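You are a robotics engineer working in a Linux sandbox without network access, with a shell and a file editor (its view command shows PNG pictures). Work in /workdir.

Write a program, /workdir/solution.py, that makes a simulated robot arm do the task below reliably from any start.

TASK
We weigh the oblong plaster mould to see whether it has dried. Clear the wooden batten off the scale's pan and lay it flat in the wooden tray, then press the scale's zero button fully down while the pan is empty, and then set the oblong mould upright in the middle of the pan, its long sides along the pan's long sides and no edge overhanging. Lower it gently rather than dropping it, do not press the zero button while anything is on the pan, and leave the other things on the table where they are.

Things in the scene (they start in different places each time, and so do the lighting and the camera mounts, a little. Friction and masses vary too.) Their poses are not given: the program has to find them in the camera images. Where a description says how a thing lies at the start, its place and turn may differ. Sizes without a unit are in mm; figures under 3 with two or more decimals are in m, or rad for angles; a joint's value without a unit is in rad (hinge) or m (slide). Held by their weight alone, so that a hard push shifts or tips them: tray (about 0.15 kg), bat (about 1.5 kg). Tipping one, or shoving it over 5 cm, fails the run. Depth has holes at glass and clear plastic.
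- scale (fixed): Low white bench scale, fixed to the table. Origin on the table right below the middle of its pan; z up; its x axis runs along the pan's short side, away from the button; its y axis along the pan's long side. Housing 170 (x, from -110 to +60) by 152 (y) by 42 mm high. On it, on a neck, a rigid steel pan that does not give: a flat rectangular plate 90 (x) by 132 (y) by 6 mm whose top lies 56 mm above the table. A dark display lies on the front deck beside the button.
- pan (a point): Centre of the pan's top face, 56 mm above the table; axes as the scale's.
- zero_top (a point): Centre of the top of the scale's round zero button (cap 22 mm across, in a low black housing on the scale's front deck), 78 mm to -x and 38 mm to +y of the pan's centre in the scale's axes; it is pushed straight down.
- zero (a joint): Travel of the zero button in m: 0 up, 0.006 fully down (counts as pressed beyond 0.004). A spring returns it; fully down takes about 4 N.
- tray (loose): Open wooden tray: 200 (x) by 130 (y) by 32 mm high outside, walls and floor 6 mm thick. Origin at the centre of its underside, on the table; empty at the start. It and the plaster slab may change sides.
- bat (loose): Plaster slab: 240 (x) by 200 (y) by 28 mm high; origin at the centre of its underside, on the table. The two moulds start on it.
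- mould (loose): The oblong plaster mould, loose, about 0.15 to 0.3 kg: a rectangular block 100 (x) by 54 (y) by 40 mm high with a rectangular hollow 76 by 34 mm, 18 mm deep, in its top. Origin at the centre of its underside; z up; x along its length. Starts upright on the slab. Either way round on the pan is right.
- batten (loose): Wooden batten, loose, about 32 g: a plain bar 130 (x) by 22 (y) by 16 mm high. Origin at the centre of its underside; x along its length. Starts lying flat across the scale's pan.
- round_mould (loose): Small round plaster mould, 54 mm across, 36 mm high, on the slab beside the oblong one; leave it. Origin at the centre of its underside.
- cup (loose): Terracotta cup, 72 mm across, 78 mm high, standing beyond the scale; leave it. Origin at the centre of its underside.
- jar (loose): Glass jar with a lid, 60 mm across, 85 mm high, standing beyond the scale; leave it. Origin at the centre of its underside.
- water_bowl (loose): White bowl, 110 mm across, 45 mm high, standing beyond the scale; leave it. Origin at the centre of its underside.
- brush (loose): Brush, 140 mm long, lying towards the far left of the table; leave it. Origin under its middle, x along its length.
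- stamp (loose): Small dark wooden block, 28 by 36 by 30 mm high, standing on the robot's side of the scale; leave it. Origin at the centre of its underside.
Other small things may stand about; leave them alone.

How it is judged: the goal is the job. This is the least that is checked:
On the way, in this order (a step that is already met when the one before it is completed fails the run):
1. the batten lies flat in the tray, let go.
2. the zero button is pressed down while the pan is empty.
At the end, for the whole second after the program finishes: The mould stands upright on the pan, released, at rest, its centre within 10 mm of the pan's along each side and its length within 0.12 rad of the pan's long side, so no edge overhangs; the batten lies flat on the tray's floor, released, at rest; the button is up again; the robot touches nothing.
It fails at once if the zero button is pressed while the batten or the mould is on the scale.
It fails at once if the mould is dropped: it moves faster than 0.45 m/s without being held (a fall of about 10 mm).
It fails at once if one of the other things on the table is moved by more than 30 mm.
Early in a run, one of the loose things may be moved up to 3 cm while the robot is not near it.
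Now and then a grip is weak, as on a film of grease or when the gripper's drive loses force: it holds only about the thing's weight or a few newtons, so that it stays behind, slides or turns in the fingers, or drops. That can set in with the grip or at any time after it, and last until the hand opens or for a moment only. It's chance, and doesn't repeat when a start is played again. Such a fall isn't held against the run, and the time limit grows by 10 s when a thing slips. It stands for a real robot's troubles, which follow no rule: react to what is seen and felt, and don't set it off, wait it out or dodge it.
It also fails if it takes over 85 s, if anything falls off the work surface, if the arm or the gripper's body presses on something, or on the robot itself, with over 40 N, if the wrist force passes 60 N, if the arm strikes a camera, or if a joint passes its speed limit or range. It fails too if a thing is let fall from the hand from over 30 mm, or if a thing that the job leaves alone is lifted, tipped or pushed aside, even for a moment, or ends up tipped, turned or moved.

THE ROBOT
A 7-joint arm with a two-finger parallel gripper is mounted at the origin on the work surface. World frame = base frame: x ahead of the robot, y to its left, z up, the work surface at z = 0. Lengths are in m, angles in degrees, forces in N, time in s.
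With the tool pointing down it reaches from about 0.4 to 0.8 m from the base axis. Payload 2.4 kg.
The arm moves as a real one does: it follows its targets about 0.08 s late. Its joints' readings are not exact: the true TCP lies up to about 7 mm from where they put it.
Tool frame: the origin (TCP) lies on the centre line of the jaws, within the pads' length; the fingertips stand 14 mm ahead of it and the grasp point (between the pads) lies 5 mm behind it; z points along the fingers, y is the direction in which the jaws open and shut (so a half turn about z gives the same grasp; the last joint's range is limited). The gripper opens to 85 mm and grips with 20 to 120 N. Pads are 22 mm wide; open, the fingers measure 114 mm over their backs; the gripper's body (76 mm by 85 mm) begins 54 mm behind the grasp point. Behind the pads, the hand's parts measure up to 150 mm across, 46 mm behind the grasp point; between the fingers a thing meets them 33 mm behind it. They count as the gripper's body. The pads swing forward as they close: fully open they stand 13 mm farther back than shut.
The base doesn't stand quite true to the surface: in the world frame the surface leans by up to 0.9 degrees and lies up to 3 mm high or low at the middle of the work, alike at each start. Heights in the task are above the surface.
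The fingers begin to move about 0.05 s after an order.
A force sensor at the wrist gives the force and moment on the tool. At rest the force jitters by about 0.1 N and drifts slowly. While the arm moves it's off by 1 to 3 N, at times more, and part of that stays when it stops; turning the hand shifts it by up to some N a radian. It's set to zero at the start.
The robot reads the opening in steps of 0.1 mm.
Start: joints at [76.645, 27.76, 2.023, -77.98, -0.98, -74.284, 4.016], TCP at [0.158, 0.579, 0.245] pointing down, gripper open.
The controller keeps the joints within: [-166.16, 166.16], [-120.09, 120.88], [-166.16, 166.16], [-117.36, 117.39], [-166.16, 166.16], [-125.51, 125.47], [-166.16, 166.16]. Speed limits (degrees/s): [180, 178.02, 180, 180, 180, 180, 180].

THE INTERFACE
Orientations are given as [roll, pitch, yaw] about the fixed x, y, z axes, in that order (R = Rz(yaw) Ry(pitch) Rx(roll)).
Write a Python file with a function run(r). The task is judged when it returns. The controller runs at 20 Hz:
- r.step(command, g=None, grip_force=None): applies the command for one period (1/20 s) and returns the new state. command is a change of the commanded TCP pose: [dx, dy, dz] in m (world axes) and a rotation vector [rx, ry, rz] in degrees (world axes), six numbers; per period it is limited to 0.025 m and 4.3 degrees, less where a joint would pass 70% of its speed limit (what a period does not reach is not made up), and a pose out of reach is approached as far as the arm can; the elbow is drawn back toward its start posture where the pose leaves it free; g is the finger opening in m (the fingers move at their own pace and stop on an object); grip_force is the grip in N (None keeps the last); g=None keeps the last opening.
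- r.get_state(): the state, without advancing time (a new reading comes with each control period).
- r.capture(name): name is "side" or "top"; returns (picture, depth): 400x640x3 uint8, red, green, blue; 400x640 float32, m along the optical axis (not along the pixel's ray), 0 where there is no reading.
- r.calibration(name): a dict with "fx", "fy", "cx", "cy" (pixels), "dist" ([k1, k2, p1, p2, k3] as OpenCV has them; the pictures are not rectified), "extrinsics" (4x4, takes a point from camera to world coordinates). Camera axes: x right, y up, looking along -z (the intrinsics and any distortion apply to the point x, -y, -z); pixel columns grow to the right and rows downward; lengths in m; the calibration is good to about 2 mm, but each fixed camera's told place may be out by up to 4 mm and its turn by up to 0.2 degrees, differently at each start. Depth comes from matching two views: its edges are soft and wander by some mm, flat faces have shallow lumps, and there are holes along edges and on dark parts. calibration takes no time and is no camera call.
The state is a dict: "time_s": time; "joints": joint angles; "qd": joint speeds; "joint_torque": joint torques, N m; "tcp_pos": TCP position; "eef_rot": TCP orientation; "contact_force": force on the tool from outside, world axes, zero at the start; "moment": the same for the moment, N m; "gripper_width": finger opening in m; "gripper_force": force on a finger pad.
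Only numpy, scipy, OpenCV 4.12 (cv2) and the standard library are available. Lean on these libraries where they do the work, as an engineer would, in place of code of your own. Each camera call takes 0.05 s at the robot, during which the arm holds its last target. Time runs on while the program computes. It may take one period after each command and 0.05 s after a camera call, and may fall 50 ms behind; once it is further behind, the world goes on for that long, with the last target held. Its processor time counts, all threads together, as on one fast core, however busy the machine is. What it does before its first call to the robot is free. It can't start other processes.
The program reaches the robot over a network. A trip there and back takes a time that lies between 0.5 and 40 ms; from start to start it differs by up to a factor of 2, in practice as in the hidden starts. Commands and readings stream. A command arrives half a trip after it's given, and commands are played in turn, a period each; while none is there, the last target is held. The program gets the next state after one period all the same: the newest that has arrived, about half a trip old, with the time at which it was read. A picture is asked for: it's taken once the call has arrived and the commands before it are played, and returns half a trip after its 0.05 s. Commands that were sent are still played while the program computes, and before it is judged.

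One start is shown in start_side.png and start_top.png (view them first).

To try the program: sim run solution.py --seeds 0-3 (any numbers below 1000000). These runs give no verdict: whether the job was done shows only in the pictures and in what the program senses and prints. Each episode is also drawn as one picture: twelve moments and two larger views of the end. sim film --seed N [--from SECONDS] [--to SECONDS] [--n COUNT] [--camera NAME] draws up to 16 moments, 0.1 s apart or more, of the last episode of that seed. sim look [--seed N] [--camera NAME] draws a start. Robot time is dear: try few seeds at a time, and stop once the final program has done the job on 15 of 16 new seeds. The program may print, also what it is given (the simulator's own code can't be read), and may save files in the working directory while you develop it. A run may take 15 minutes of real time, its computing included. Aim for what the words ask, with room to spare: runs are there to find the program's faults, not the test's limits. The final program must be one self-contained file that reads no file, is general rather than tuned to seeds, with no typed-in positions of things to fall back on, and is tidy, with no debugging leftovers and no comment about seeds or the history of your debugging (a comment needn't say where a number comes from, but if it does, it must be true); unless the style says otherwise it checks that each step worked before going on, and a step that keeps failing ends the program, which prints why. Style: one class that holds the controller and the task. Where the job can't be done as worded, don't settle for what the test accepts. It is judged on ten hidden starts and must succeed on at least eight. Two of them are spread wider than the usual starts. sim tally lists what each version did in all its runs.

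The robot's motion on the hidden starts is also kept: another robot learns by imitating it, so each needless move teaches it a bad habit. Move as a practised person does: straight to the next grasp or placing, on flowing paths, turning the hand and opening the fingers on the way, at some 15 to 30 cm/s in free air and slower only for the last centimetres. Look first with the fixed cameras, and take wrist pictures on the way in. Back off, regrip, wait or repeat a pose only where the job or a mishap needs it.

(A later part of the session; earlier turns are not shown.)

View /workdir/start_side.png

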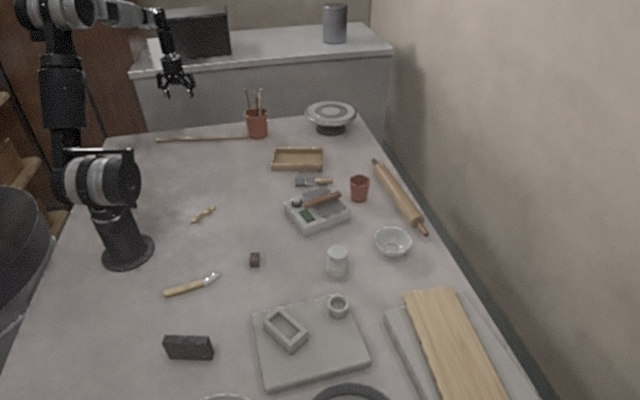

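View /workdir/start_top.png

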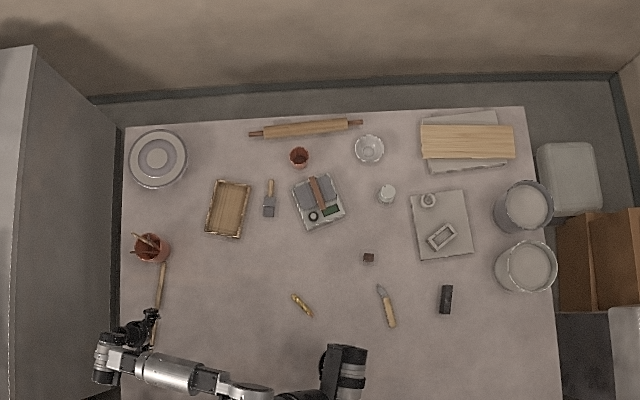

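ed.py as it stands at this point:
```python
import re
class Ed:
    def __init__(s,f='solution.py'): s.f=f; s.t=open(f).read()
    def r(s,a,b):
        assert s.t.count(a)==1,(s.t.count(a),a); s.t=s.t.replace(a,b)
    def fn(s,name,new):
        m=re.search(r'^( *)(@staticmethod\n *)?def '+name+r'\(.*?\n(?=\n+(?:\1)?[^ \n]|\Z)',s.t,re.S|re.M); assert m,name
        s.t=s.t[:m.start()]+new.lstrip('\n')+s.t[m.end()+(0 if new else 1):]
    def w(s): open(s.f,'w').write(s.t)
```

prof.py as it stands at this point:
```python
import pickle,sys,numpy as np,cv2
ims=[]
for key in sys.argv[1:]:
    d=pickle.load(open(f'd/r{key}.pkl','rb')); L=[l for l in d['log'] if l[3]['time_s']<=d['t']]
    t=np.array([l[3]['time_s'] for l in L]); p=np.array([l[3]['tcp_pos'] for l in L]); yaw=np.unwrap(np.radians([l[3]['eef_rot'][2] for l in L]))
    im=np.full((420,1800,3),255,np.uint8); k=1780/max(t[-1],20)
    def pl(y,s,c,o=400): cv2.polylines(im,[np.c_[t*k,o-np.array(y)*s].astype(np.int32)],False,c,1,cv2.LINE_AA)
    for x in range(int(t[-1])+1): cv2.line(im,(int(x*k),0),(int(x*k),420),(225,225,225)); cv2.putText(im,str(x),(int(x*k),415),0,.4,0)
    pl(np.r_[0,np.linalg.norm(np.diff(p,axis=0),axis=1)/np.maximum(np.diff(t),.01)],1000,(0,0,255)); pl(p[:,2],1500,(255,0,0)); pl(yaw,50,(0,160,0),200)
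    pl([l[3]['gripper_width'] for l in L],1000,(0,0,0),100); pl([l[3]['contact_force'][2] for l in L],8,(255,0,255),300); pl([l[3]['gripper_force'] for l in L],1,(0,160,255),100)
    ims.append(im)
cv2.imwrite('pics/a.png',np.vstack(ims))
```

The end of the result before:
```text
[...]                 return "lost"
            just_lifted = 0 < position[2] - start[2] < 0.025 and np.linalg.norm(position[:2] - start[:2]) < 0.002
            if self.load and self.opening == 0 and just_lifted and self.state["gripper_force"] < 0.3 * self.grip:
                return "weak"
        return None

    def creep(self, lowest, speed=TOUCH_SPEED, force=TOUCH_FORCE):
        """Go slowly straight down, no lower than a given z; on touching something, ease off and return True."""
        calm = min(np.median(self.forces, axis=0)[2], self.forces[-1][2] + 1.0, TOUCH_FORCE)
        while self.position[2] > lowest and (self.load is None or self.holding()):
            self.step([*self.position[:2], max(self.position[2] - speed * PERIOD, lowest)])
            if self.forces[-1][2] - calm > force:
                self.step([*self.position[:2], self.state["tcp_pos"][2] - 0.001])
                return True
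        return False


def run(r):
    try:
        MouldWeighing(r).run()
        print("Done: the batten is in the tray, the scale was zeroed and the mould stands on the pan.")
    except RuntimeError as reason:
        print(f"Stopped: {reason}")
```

```bash
cd /workdir; python3 - <<'E'
from ed import Ed
e=Ed()
e.r("self.forces[-1][2] + 1.0, TOUCH_FORCE)","self.forces[-1][2] + 1.0)")
e.r("calm = self.forces[-1] if np.linalg.norm(self.forces[-1]) < 6 else np.zeros(3)","calm = self.forces[-1]")
e.r('''            force = np.linalg.norm(self.forces[-1] - calm)
            leaving = stride[2] > 0 and position[2] - start[2] < 0.015
            if force > bump and not leaving:
''','''            if stride[2] > 0 and position[2] - start[2] < 0.02:
                calm = self.forces[-1]      # while lifting off, a contact fades and a load's weight comes on
            if np.linalg.norm((self.forces[-1] - calm) * [0.6, 0.6, 1]) > bump:
''')
e.r('''        self.hold(3)
        if self.find_lost''','''        self.opening = thing.opening
        self.hold(3)
        if self.find_lost''')
e.r('''        if self.glide([self.tcp_at(station, self.clear_height(batten.pose[:2]) + 0.03)], self.hand_yaw(batten.pose),
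                      end_speed=LOOK_SPEED, opening=batten.opening):''','''        height = self.clear_height(batten.pose[:2]) + 0.05
        if self.glide([self.tcp_at(station, height)], self.hand_yaw(batten.pose), end_speed=LOOK_SPEED,
                      opening=batten.opening):''')
e.r('''            corners = [np.maximum(self.position, self.tcp_at(self.position[:2], height)), self.tcp_at(xy, height)] + corners
''','''            lifted = np.maximum(self.position, self.tcp_at(self.position[:2], height))
            corners = [lifted, self.tcp_at(xy, height)] + corners
''')
e.r("speed=speed, end_speed=0.015, bump=TOUCH_FORCE + 2)","speed=speed, end_speed=0.015,\n                                 bump=TOUCH_FORCE + 2)")
e.r('''        trouble = self.glide([(slow + [*xy, self.position[2]]) / 2 + [0, 0, (self.position[2] - slow[2]) / 4], slow],
                             yaw, NEAR_SPEED, TOUCH_SPEED, bump=TOUCH_FORCE + 1)
''','''        lined_up = np.array([*xy, 0.75 * self.position[2] + 0.25 * slow[2]])
        trouble = self.glide([lined_up, slow], yaw, NEAR_SPEED, TOUCH_SPEED, bump=TOUCH_FORCE + 1)
''')
e.r('''        added = SimpleNamespace(height=np.clip(chart.height - self.scene.height - (height - BATTEN_HEIGHT) / 2, 0, BATTEN_HEIGHT),
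                                wood=chart.wood - self.scene.wood, seen=chart.seen)
''','''        raised = np.clip(chart.height - self.scene.height - (height - BATTEN_HEIGHT) / 2, 0, BATTEN_HEIGHT)
        added = SimpleNamespace(height=raised, wood=chart.wood - self.scene.wood, seen=chart.seen)
''')
e.r('''        name = self.load.thing.name
        return trouble and {"lost": f"the {name} slipped out of the fingers", "bump": f"the {name} met something on the way",
                            "weak": f"the grip on the {name} stays weak"}[trouble]
''','''        reasons = {"lost": "slipped out of the fingers", "bump": "met something on the way", "weak": "is held too weakly"}
        return trouble and f"the {self.load.thing.name} {reasons[trouble]}"
''')
e.r('''        if self.load.width < width - 0.004:
            print(''','''        if self.load.width < width - 0.004:
            print(''')
e.w()
E
awk 'length>125{print FILENAME":"FNR": "length}' solution.py; python3 -m pyflakes solution.py 2>&1 | head -3; mv d/r1* d/old; cat solution.py dev_tail.py > dev.py; sim run dev.py --seeds 32,100-106 | grep -vE "printed:|drawn, pic"; grep -E "grasp m|release" d/r*.txt | cut -c1-190
```

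```text
seed 32: ran (22.75 s, 0.66 s of it while the program computed)
  peaks (forces smoothed over 0.04 s; joint_speed as a share of its limit): {'wrist_N': 18.54, 'joint_speed': 0.32}
    END t=18.4 top-camera error mm [-1.202  3.311] yaw 0.044 own [-2.071  1.643] -0.039 batten [0. 0.] True 0.15 171897
seed 100: ran (23.26 s, 0.66 s of it while the program computed)
  peaks (forces smoothed over 0.04 s; joint_speed as a share of its limit): {'wrist_N': 22.35, 'joint_speed': 0.51}
    END t=18.4 top-camera error mm [1.469 0.882] yaw -0.008 own [0.233 0.363] -0.037 batten [ 0.836 -7.956] True 0.19 172934
seed 101: ran (23.04 s, 0.66 s of it while the program computed)
  peaks (forces smoothed over 0.04 s; joint_speed as a share of its limit): {'wrist_N': 16.95, 'joint_speed': 0.29}
    END t=18.5 top-camera error mm [ 0.747 -0.804] yaw -0.002 own [0.797 1.104] -0.035 batten [11.516 -5.232] True 0.23 170646
seed 102: ran (21.29 s, 0.64 s of it while the program computed)
  peaks (forces smoothed over 0.04 s; joint_speed as a share of its limit): {'wrist_N': 21.26, 'joint_speed': 0.3}
    END t=16.7 top-camera error mm [ 3.152 -0.69 ] yaw -0.005 own [1.264 0.621] -0.006 batten [7.956 0.836] True 0.13 174442
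seed 103: ran (23.54 s, 0.59 s of it while the program computed)
  peaks (forces smoothed over 0.04 s; joint_speed as a share of its limit): {'wrist_N': 17.74, 'joint_speed': 0.47}
    END t=19.0 top-camera error mm [-0.719 -0.715] yaw 0.030 own [-1.391 -2.029] 0.065 batten [-7.825 -1.663] True 0.21 171729
seed 104: ran (23.07 s, 0.57 s of it while the program computed)
  peaks (forces smoothed over 0.04 s; joint_speed as a share of its limit): {'wrist_N': 15.14, 'joint_speed': 0.49}
    END t=18.5 top-camera error mm [-0.251 -2.767] yaw 0.018 own [ 0.34  -2.068] 0.001 batten [0. 0.] True 0.12 171438
seed 105: ran (25.08 s, 0.57 s of it while the program computed)
  peaks (forces smoothed over 0.04 s; joint_speed as a share of its limit): {'wrist_N': 14.75, 'joint_speed': 0.27}
    4.7 s: the grip on the batten is weak; gripping again
    6.8 s: the grip on the batten is weak; gripping again
    END t=20.7 top-camera error mm [-1.688 -0.207] yaw 0.021 own [-0.272 -0.082] -0.028 batten [-0.418 -3.978] True 0.11 170861
seed 106: ran (25.65 s, 0.57 s of it while the program computed)
  peaks (forces smoothed over 0.04 s; joint_speed as a share of its limit): {'wrist_N': 14.05, 'joint_speed': 0.27}
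    END t=20.3 top-camera error mm [-1.061 -2.095] yaw -0.004 own [ 0.74  -1.947] 0.010 batten [ 15.35  -12.821] True 0.22 173446
8 run
d/r170646.txt:7.4 release batten at 0.0096 seated True sag 0.000
d/r170646.txt:10.9 grasp mould base 0.028 along 0.000 open 0.085 gap 0.0155
d/r170646.txt:17.5 release mould at 0.0565 seated True sag 0.000
d/r170861.txt:5.8 release batten at 0.0577 seated False sag 0.000
d/r170861.txt:7.2 release batten at 0.0596 seated False sag 0.000
d/r170861.txt:10.6 release batten at 0.0058 seated True sag 0.000
d/r170861.txt:13.9 grasp mould base 0.028 along 0.000 open 0.085 gap 0.0155
d/r170861.txt:19.8 release mould at 0.0563 seated True sag 0.000
d/r171438.txt:8.0 release batten at 0.0059 seated True sag 0.000
d/r171438.txt:12.2 grasp mould base 0.028 along 0.000 open 0.085 gap 0.0155
d/r171438.txt:17.6 release mould at 0.0569 seated True sag 0.000
d/r171729.txt:8.0 release batten at 0.0059 seated True sag 0.000
d/r171729.txt:11.9 grasp mould base 0.028 along 0.000 open 0.085 gap 0.0155
d/r171729.txt:18.1 release mould at 0.0558 seated True sag 0.000
d/r171897.txt:7.8 release batten at 0.0065 seated True sag 0.000
d/r171897.txt:12.3 grasp mould base 0.028 along 0.000 open 0.085 gap 0.0155
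d/r171897.txt:17.5 release mould at 0.0570 seated True sag 0.000
d/r172934.txt:8.3 release batten at 0.0068 seated True sag 0.000
d/r172934.txt:12.0 grasp mould base 0.028 along 0.000 open 0.085 gap 0.0155
d/r172934.txt:17.5 release mould at 0.0577 seated True sag 0.000
d/r173446.txt:9.1 release batten at 0.0067 seated True sag 0.000
d/r173446.txt:13.4 grasp mould base 0.028 along 0.000 open 0.085 gap 0.0155
d/r173446.txt:19.4 release mould at 0.0560 seated True sag 0.000
d/r174442.txt:7.3 release batten at 0.0057 seated True sag 0.000
d/r174442.txt:10.4 grasp mould base 0.028 along 0.000 open 0.085 gap 0.0155
d/r174442.txt:15.8 release mould at 0.0561 seated True sag 0.000
```

```bash
cd /workdir; python3 prof.py 170861 170646 173446; cat dev.py inj.py > devi.py; sim run devi.py --seeds 20,32 | grep -vE "printed:|drawn, pic"; grep -E "release m|held" d/r173600.txt d/r171897.txt | cut -c1-190
```

View /workdir/pics/a.png

```text
seed 20: ran (31.61 s, 0.98 s of it while the program computed)
  peaks (forces smoothed over 0.04 s; joint_speed as a share of its limit): {'wrist_N': 27.11, 'joint_speed': 0.41}
      inject drop batten 0.38 t=5.7
    8.4 s: the batten slipped out of the fingers
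    15.8 s: the batten had to be drawn clear to make room for the fingers
      inject drop mould 0.18 t=27.4
    STOP the mould is not seen lying the right way up where it could be picked up
    173600
seed 32: ran (28.66 s, 0.86 s of it while the program computed)
  peaks (forces smoothed over 0.04 s; joint_speed as a share of its limit): {'wrist_N': 25.94, 'joint_speed': 0.32}
      inject drop batten 0.79 t=6.0
      inject drop mould 0.26 t=14.3
    16.9 s: the mould slipped out of the fingers
    END t=24.4 top-camera error mm [3.191 1.155] yaw 0.031 own [ 4.396 -0.867] 0.020 batten [-10.937  20.601] True 0.27 171897
2 run
d/r173600.txt:27.8 release mould at 0.1001 seated False sag 0.000
d/r171897.txt:20.5   held [ 0.503  0.127 -1.699] 0.0871 -> (array([ 0.502,  0.131, -1.699]), np.float64(0.08814874910807786), np.float64(0.39680250430555447))
d/r171897.txt:23.4 release mould at 0.0575 seated False sag 0.019
d/r171897.txt:24.4   held [0.504 0.128 7.778] 0.0560 -> (array([0.507, 0.127, 7.778]), np.float64(0.05761082876606134), np.float64(-0.011936800875772636))
```

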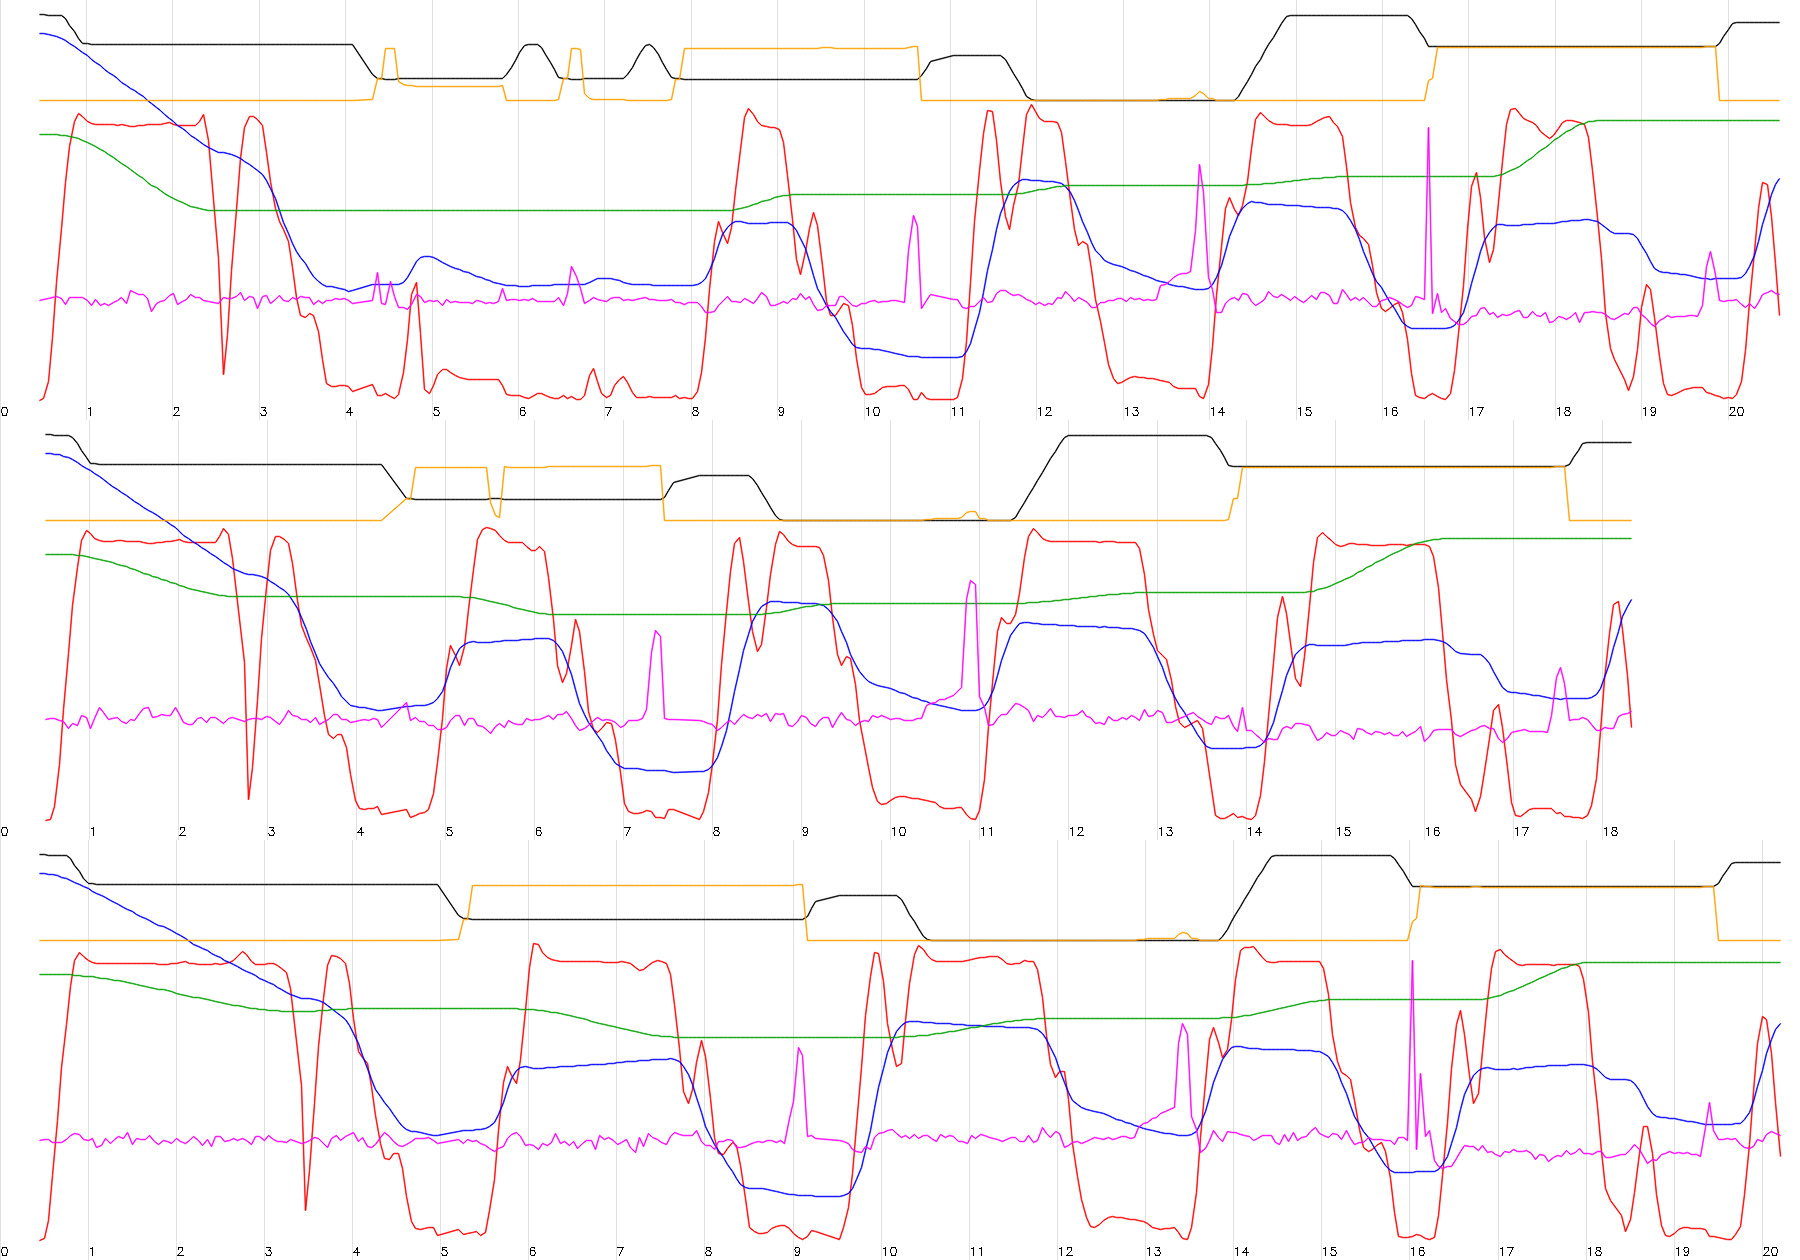

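```bash
cd /workdir; cp $(ls -t pics/film_*_20.png | head -1) pics/last20.png; sim run solution.py --seeds 2000-2015 > final.txt; grep -vE "printed:|drawn, pic" final.txt | sed 's/peaks.*limit)://' ; python3 - <<'E'
import re,cv2,numpy as np
fs=re.findall(r'picture: (\S+)',open('/workdir/final.txt').read()); print(len(fs))
ims=[]
for f in fs+['/workdir/pics/last20.png']:
    im=cv2.imread(f)[675:]; c=cv2.resize(im[150:430,780:1060],(480,480),interpolation=cv2.INTER_CUBIC); cv2.putText(c,f[-8:-4],(5,25),0,.8,(0,0,255),2); ims.append(c)
cv2.imwrite('/workdir/pics/b.png',ims.pop())
ims=(ims+ims)[:16]
cv2.imwrite('/workdir/pics/a.png',np.vstack([np.hstack(ims[k:k+4]) for k in range(0,16,4)]))
E
```

View /workdir/pics/a.png

View /workdir/pics/b.png

```text
seed 2000: ran (20.69 s, 0.44 s of it while the program computed)
   {'wrist_N': 16.05, 'joint_speed': 0.36}
    4.6 s: the grip on the batten is weak; gripping again
    Done: the batten is in the tray, the scale was zeroed and the mould stands on the pan.
seed 2001: ran (21.13 s, 0.43 s of it while the program computed)
   {'wrist_N': 15.29, 'joint_speed': 0.3}
    Done: the batten is in the tray, the scale was zeroed and the mould stands on the pan.
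seed 2002: ran (20.59 s, 0.38 s of it while the program computed)
   {'wrist_N': 13.21, 'joint_speed': 0.5}
    Done: the batten is in the tray, the scale was zeroed and the mould stands on the pan.
seed 2003: ran (21.62 s, 0.46 s of it while the program computed)
   {'wrist_N': 17.21, 'joint_speed': 0.24}
    Done: the batten is in the tray, the scale was zeroed and the mould stands on the pan.
seed 2004: ran (18.74 s, 0.41 s of it while the program computed)
   {'wrist_N': 20.35, 'joint_speed': 0.49}
    Done: the batten is in the tray, the scale was zeroed and the mould stands on the pan.
seed 2005: ran (19.19 s, 0.42 s of it while the program computed)
   {'wrist_N': 17.62, 'joint_speed': 0.31}
    Done: the batten is in the tray, the scale was zeroed and the mould stands on the pan.
seed 2006: ran (19.06 s, 0.41 s of it while the program computed)
   {'wrist_N': 20.62, 'joint_speed': 0.4}
    Done: the batten is in the tray, the scale was zeroed and the mould stands on the pan.
seed 2007: ran (20.38 s, 0.45 s of it while the program computed)
   {'wrist_N': 17.09, 'joint_speed': 0.4}
    Done: the batten is in the tray, the scale was zeroed and the mould stands on the pan.
seed 2008: ran (19.57 s, 0.42 s of it while the program computed)
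   {'wrist_N': 18.12, 'joint_speed': 0.49}
    Done: the batten is in the tray, the scale was zeroed and the mould stands on the pan.
seed 2009: ran (19.49 s, 0.41 s of it while the program computed)
   {'wrist_N': 23.21, 'joint_speed': 0.53}
    Done: the batten is in the tray, the scale was zeroed and the mould stands on the pan.
seed 2010: ran (18.78 s, 0.42 s of it while the program computed)
   {'wrist_N': 18.57, 'joint_speed': 0.38}
    Done: the batten is in the tray, the scale was zeroed and the mould stands on the pan.
seed 2011: ran (21.36 s, 0.38 s of it while the program computed)
   {'wrist_N': 14.92, 'joint_speed': 0.37}
    Done: the batten is in the tray, the scale was zeroed and the mould stands on the pan.
seed 2012: ran (19.72 s, 0.43 s of it while the program computed)
   {'wrist_N': 17.08, 'joint_speed': 0.24}
    Done: the batten is in the tray, the scale was zeroed and the mould stands on the pan.
seed 2013: ran (20.03 s, 0.38 s of it while the program computed)
   {'wrist_N': 15.16, 'joint_speed': 0.29}
    Done: the batten is in the tray, the scale was zeroed and the mould stands on the pan.
seed 2014: ran (20.92 s, 0.42 s of it while the program computed)
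   {'wrist_N': 14.37, 'joint_speed': 0.28}
    Done: the batten is in the tray, the scale was zeroed and the mould stands on the pan.
seed 2015: ran (20.45 s, 0.41 s of it while the program computed)
   {'wrist_N': 19.82, 'joint_speed': 0.33}
    Done: the batten is in the tray, the scale was zeroed and the mould stands on the pan.
16 run
16
```

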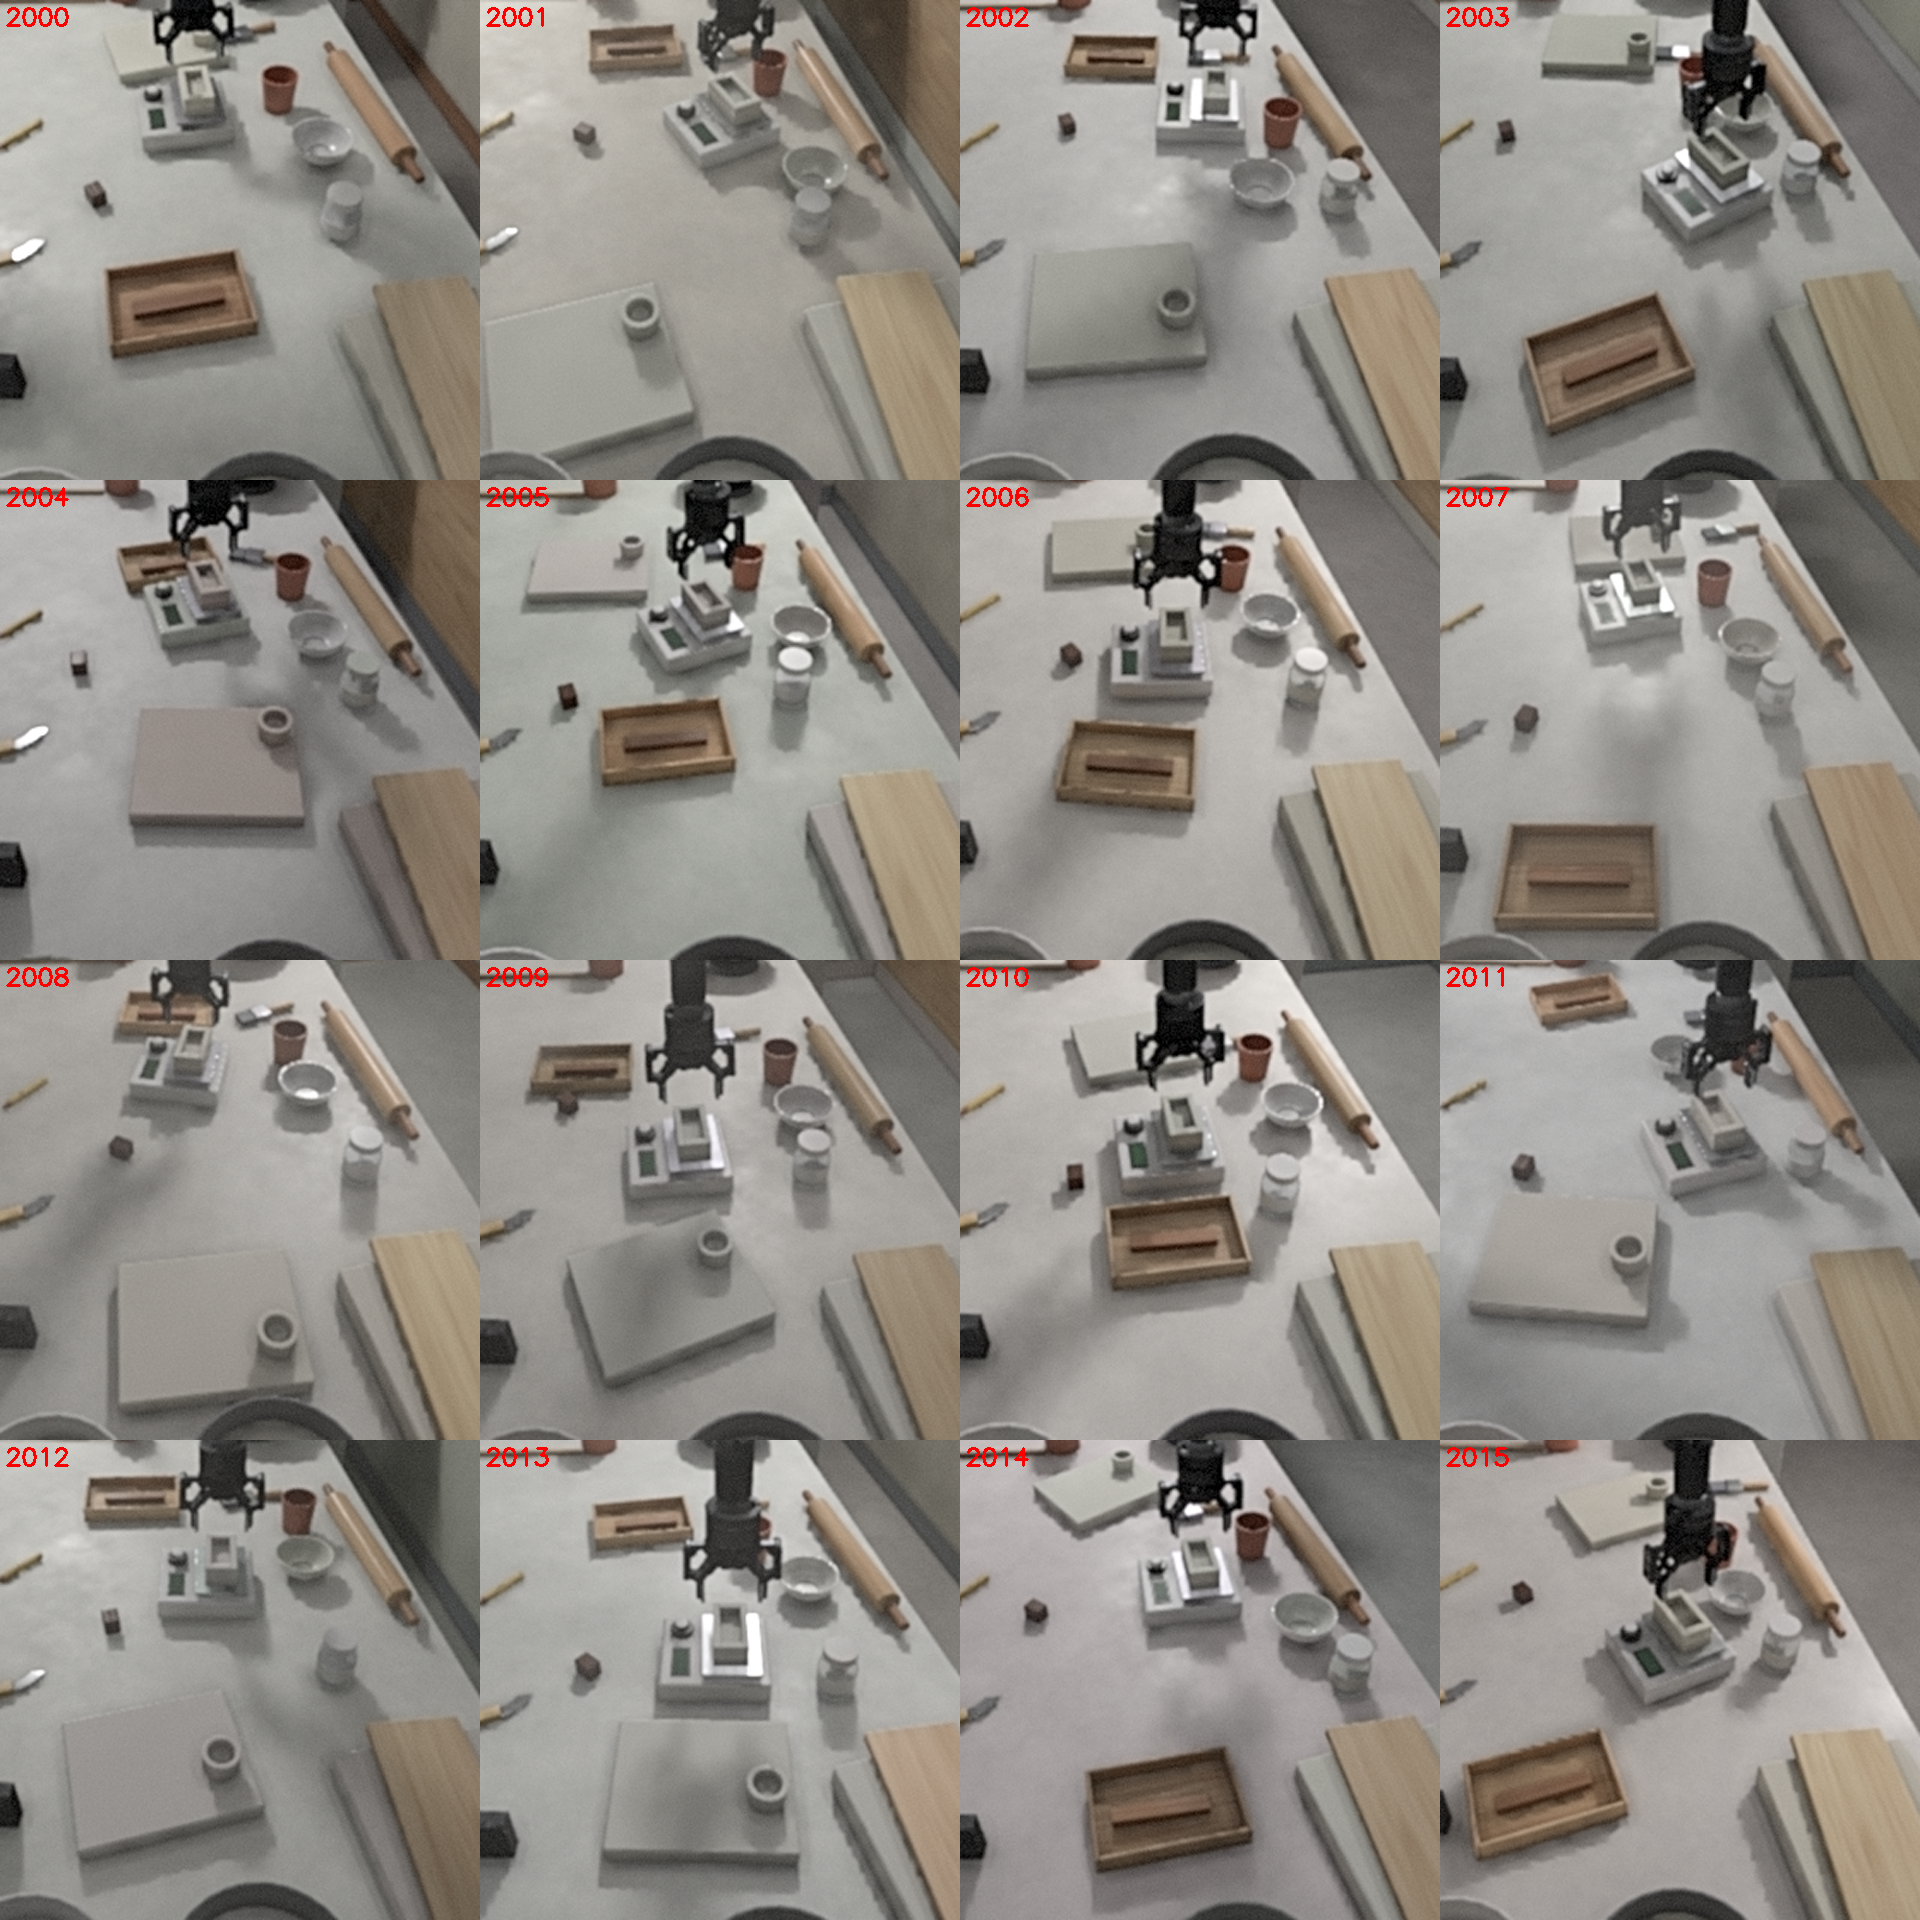

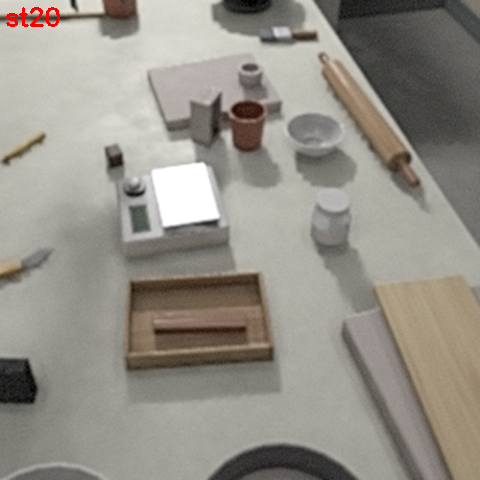

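```bash
cd /workdir; sim tally | tail -n 22; grep -niE "seed|debug|pickle|open\(f|todo" solution.py; grep -E "^(import|from)" solution.py; mkdir -p dev && mv t[0-9]*.py cap.py viz.py vis.py pl.py proto*.py dev*.py inj.py off.py mk.py prof.py ed.py final.txt d dev/; rm -rf __pycache__; ls
```

```text
versions 1-1: 8 runs
version 2, proto.py: 3 runs, on seeds 0,5-6; peak wrist force 32 N, highest fall 0 mm, largest shift of a thing to be left alone 0 mm
version 3, dev.py: 3 runs, on seeds 0,5-6; peak wrist force 3 N, highest fall 0 mm, largest shift of a thing to be left alone 0 mm
version 4, dev.py: 4 runs, on seeds 0,3,5-6; peak wrist force 22 N, highest fall 0 mm, largest shift of a thing to be left alone 0 mm
version 5, dev.py: 6 runs, on seeds 1-4,7-8; peak wrist force 23 N, highest fall 0 mm, largest shift of a thing to be left alone 0 mm
version 6, dev.py: 12 runs, on seeds 10-21; peak wrist force 25 N, highest fall 0 mm, largest shift of a thing to be left alone 0 mm
version 7, devi.py: 6 runs, on seeds 13-14,16-17,19-20; peak wrist force 66 N, highest fall 78 mm, largest shift of a thing to be left alone 2 mm
version 8, devi.py: 6 runs, on seeds 16,19-20,30-32; peak wrist force 18 N, highest fall 78 mm, largest shift of a thing to be left alone 0 mm
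version 9, devi.py: 6 runs, on seeds 20,30,32-35; peak wrist force 32 N, highest fall 78 mm, largest shift of a thing to be left alone 0 mm
version 10, devi.py: 6 runs, on seeds 20,32,34-37; peak wrist force 33 N, highest fall 78 mm, largest shift of a thing to be left alone 4 mm
version 11, dev.py: 8 runs, on seeds 32,100-106; peak wrist force 22 N, highest fall 0 mm, largest shift of a thing to be left alone 0 mm
version 12, devi.py: 2 runs, on seeds 20,32; peak wrist force 27 N, highest fall 78 mm, largest shift of a thing to be left alone 0 mm
version 13, solution.py as it stands: 16 runs, on seeds 2000-2015; peak wrist force 23 N, highest fall 1 mm, largest shift of a thing to be left alone 0 mm
from types import SimpleNamespace
import cv2
import numpy as np
from scipy import ndimage, optimize, special
from scipy.spatial.transform import Rotation
dev
pics
solution.py
start_side.png
start_top.png
```

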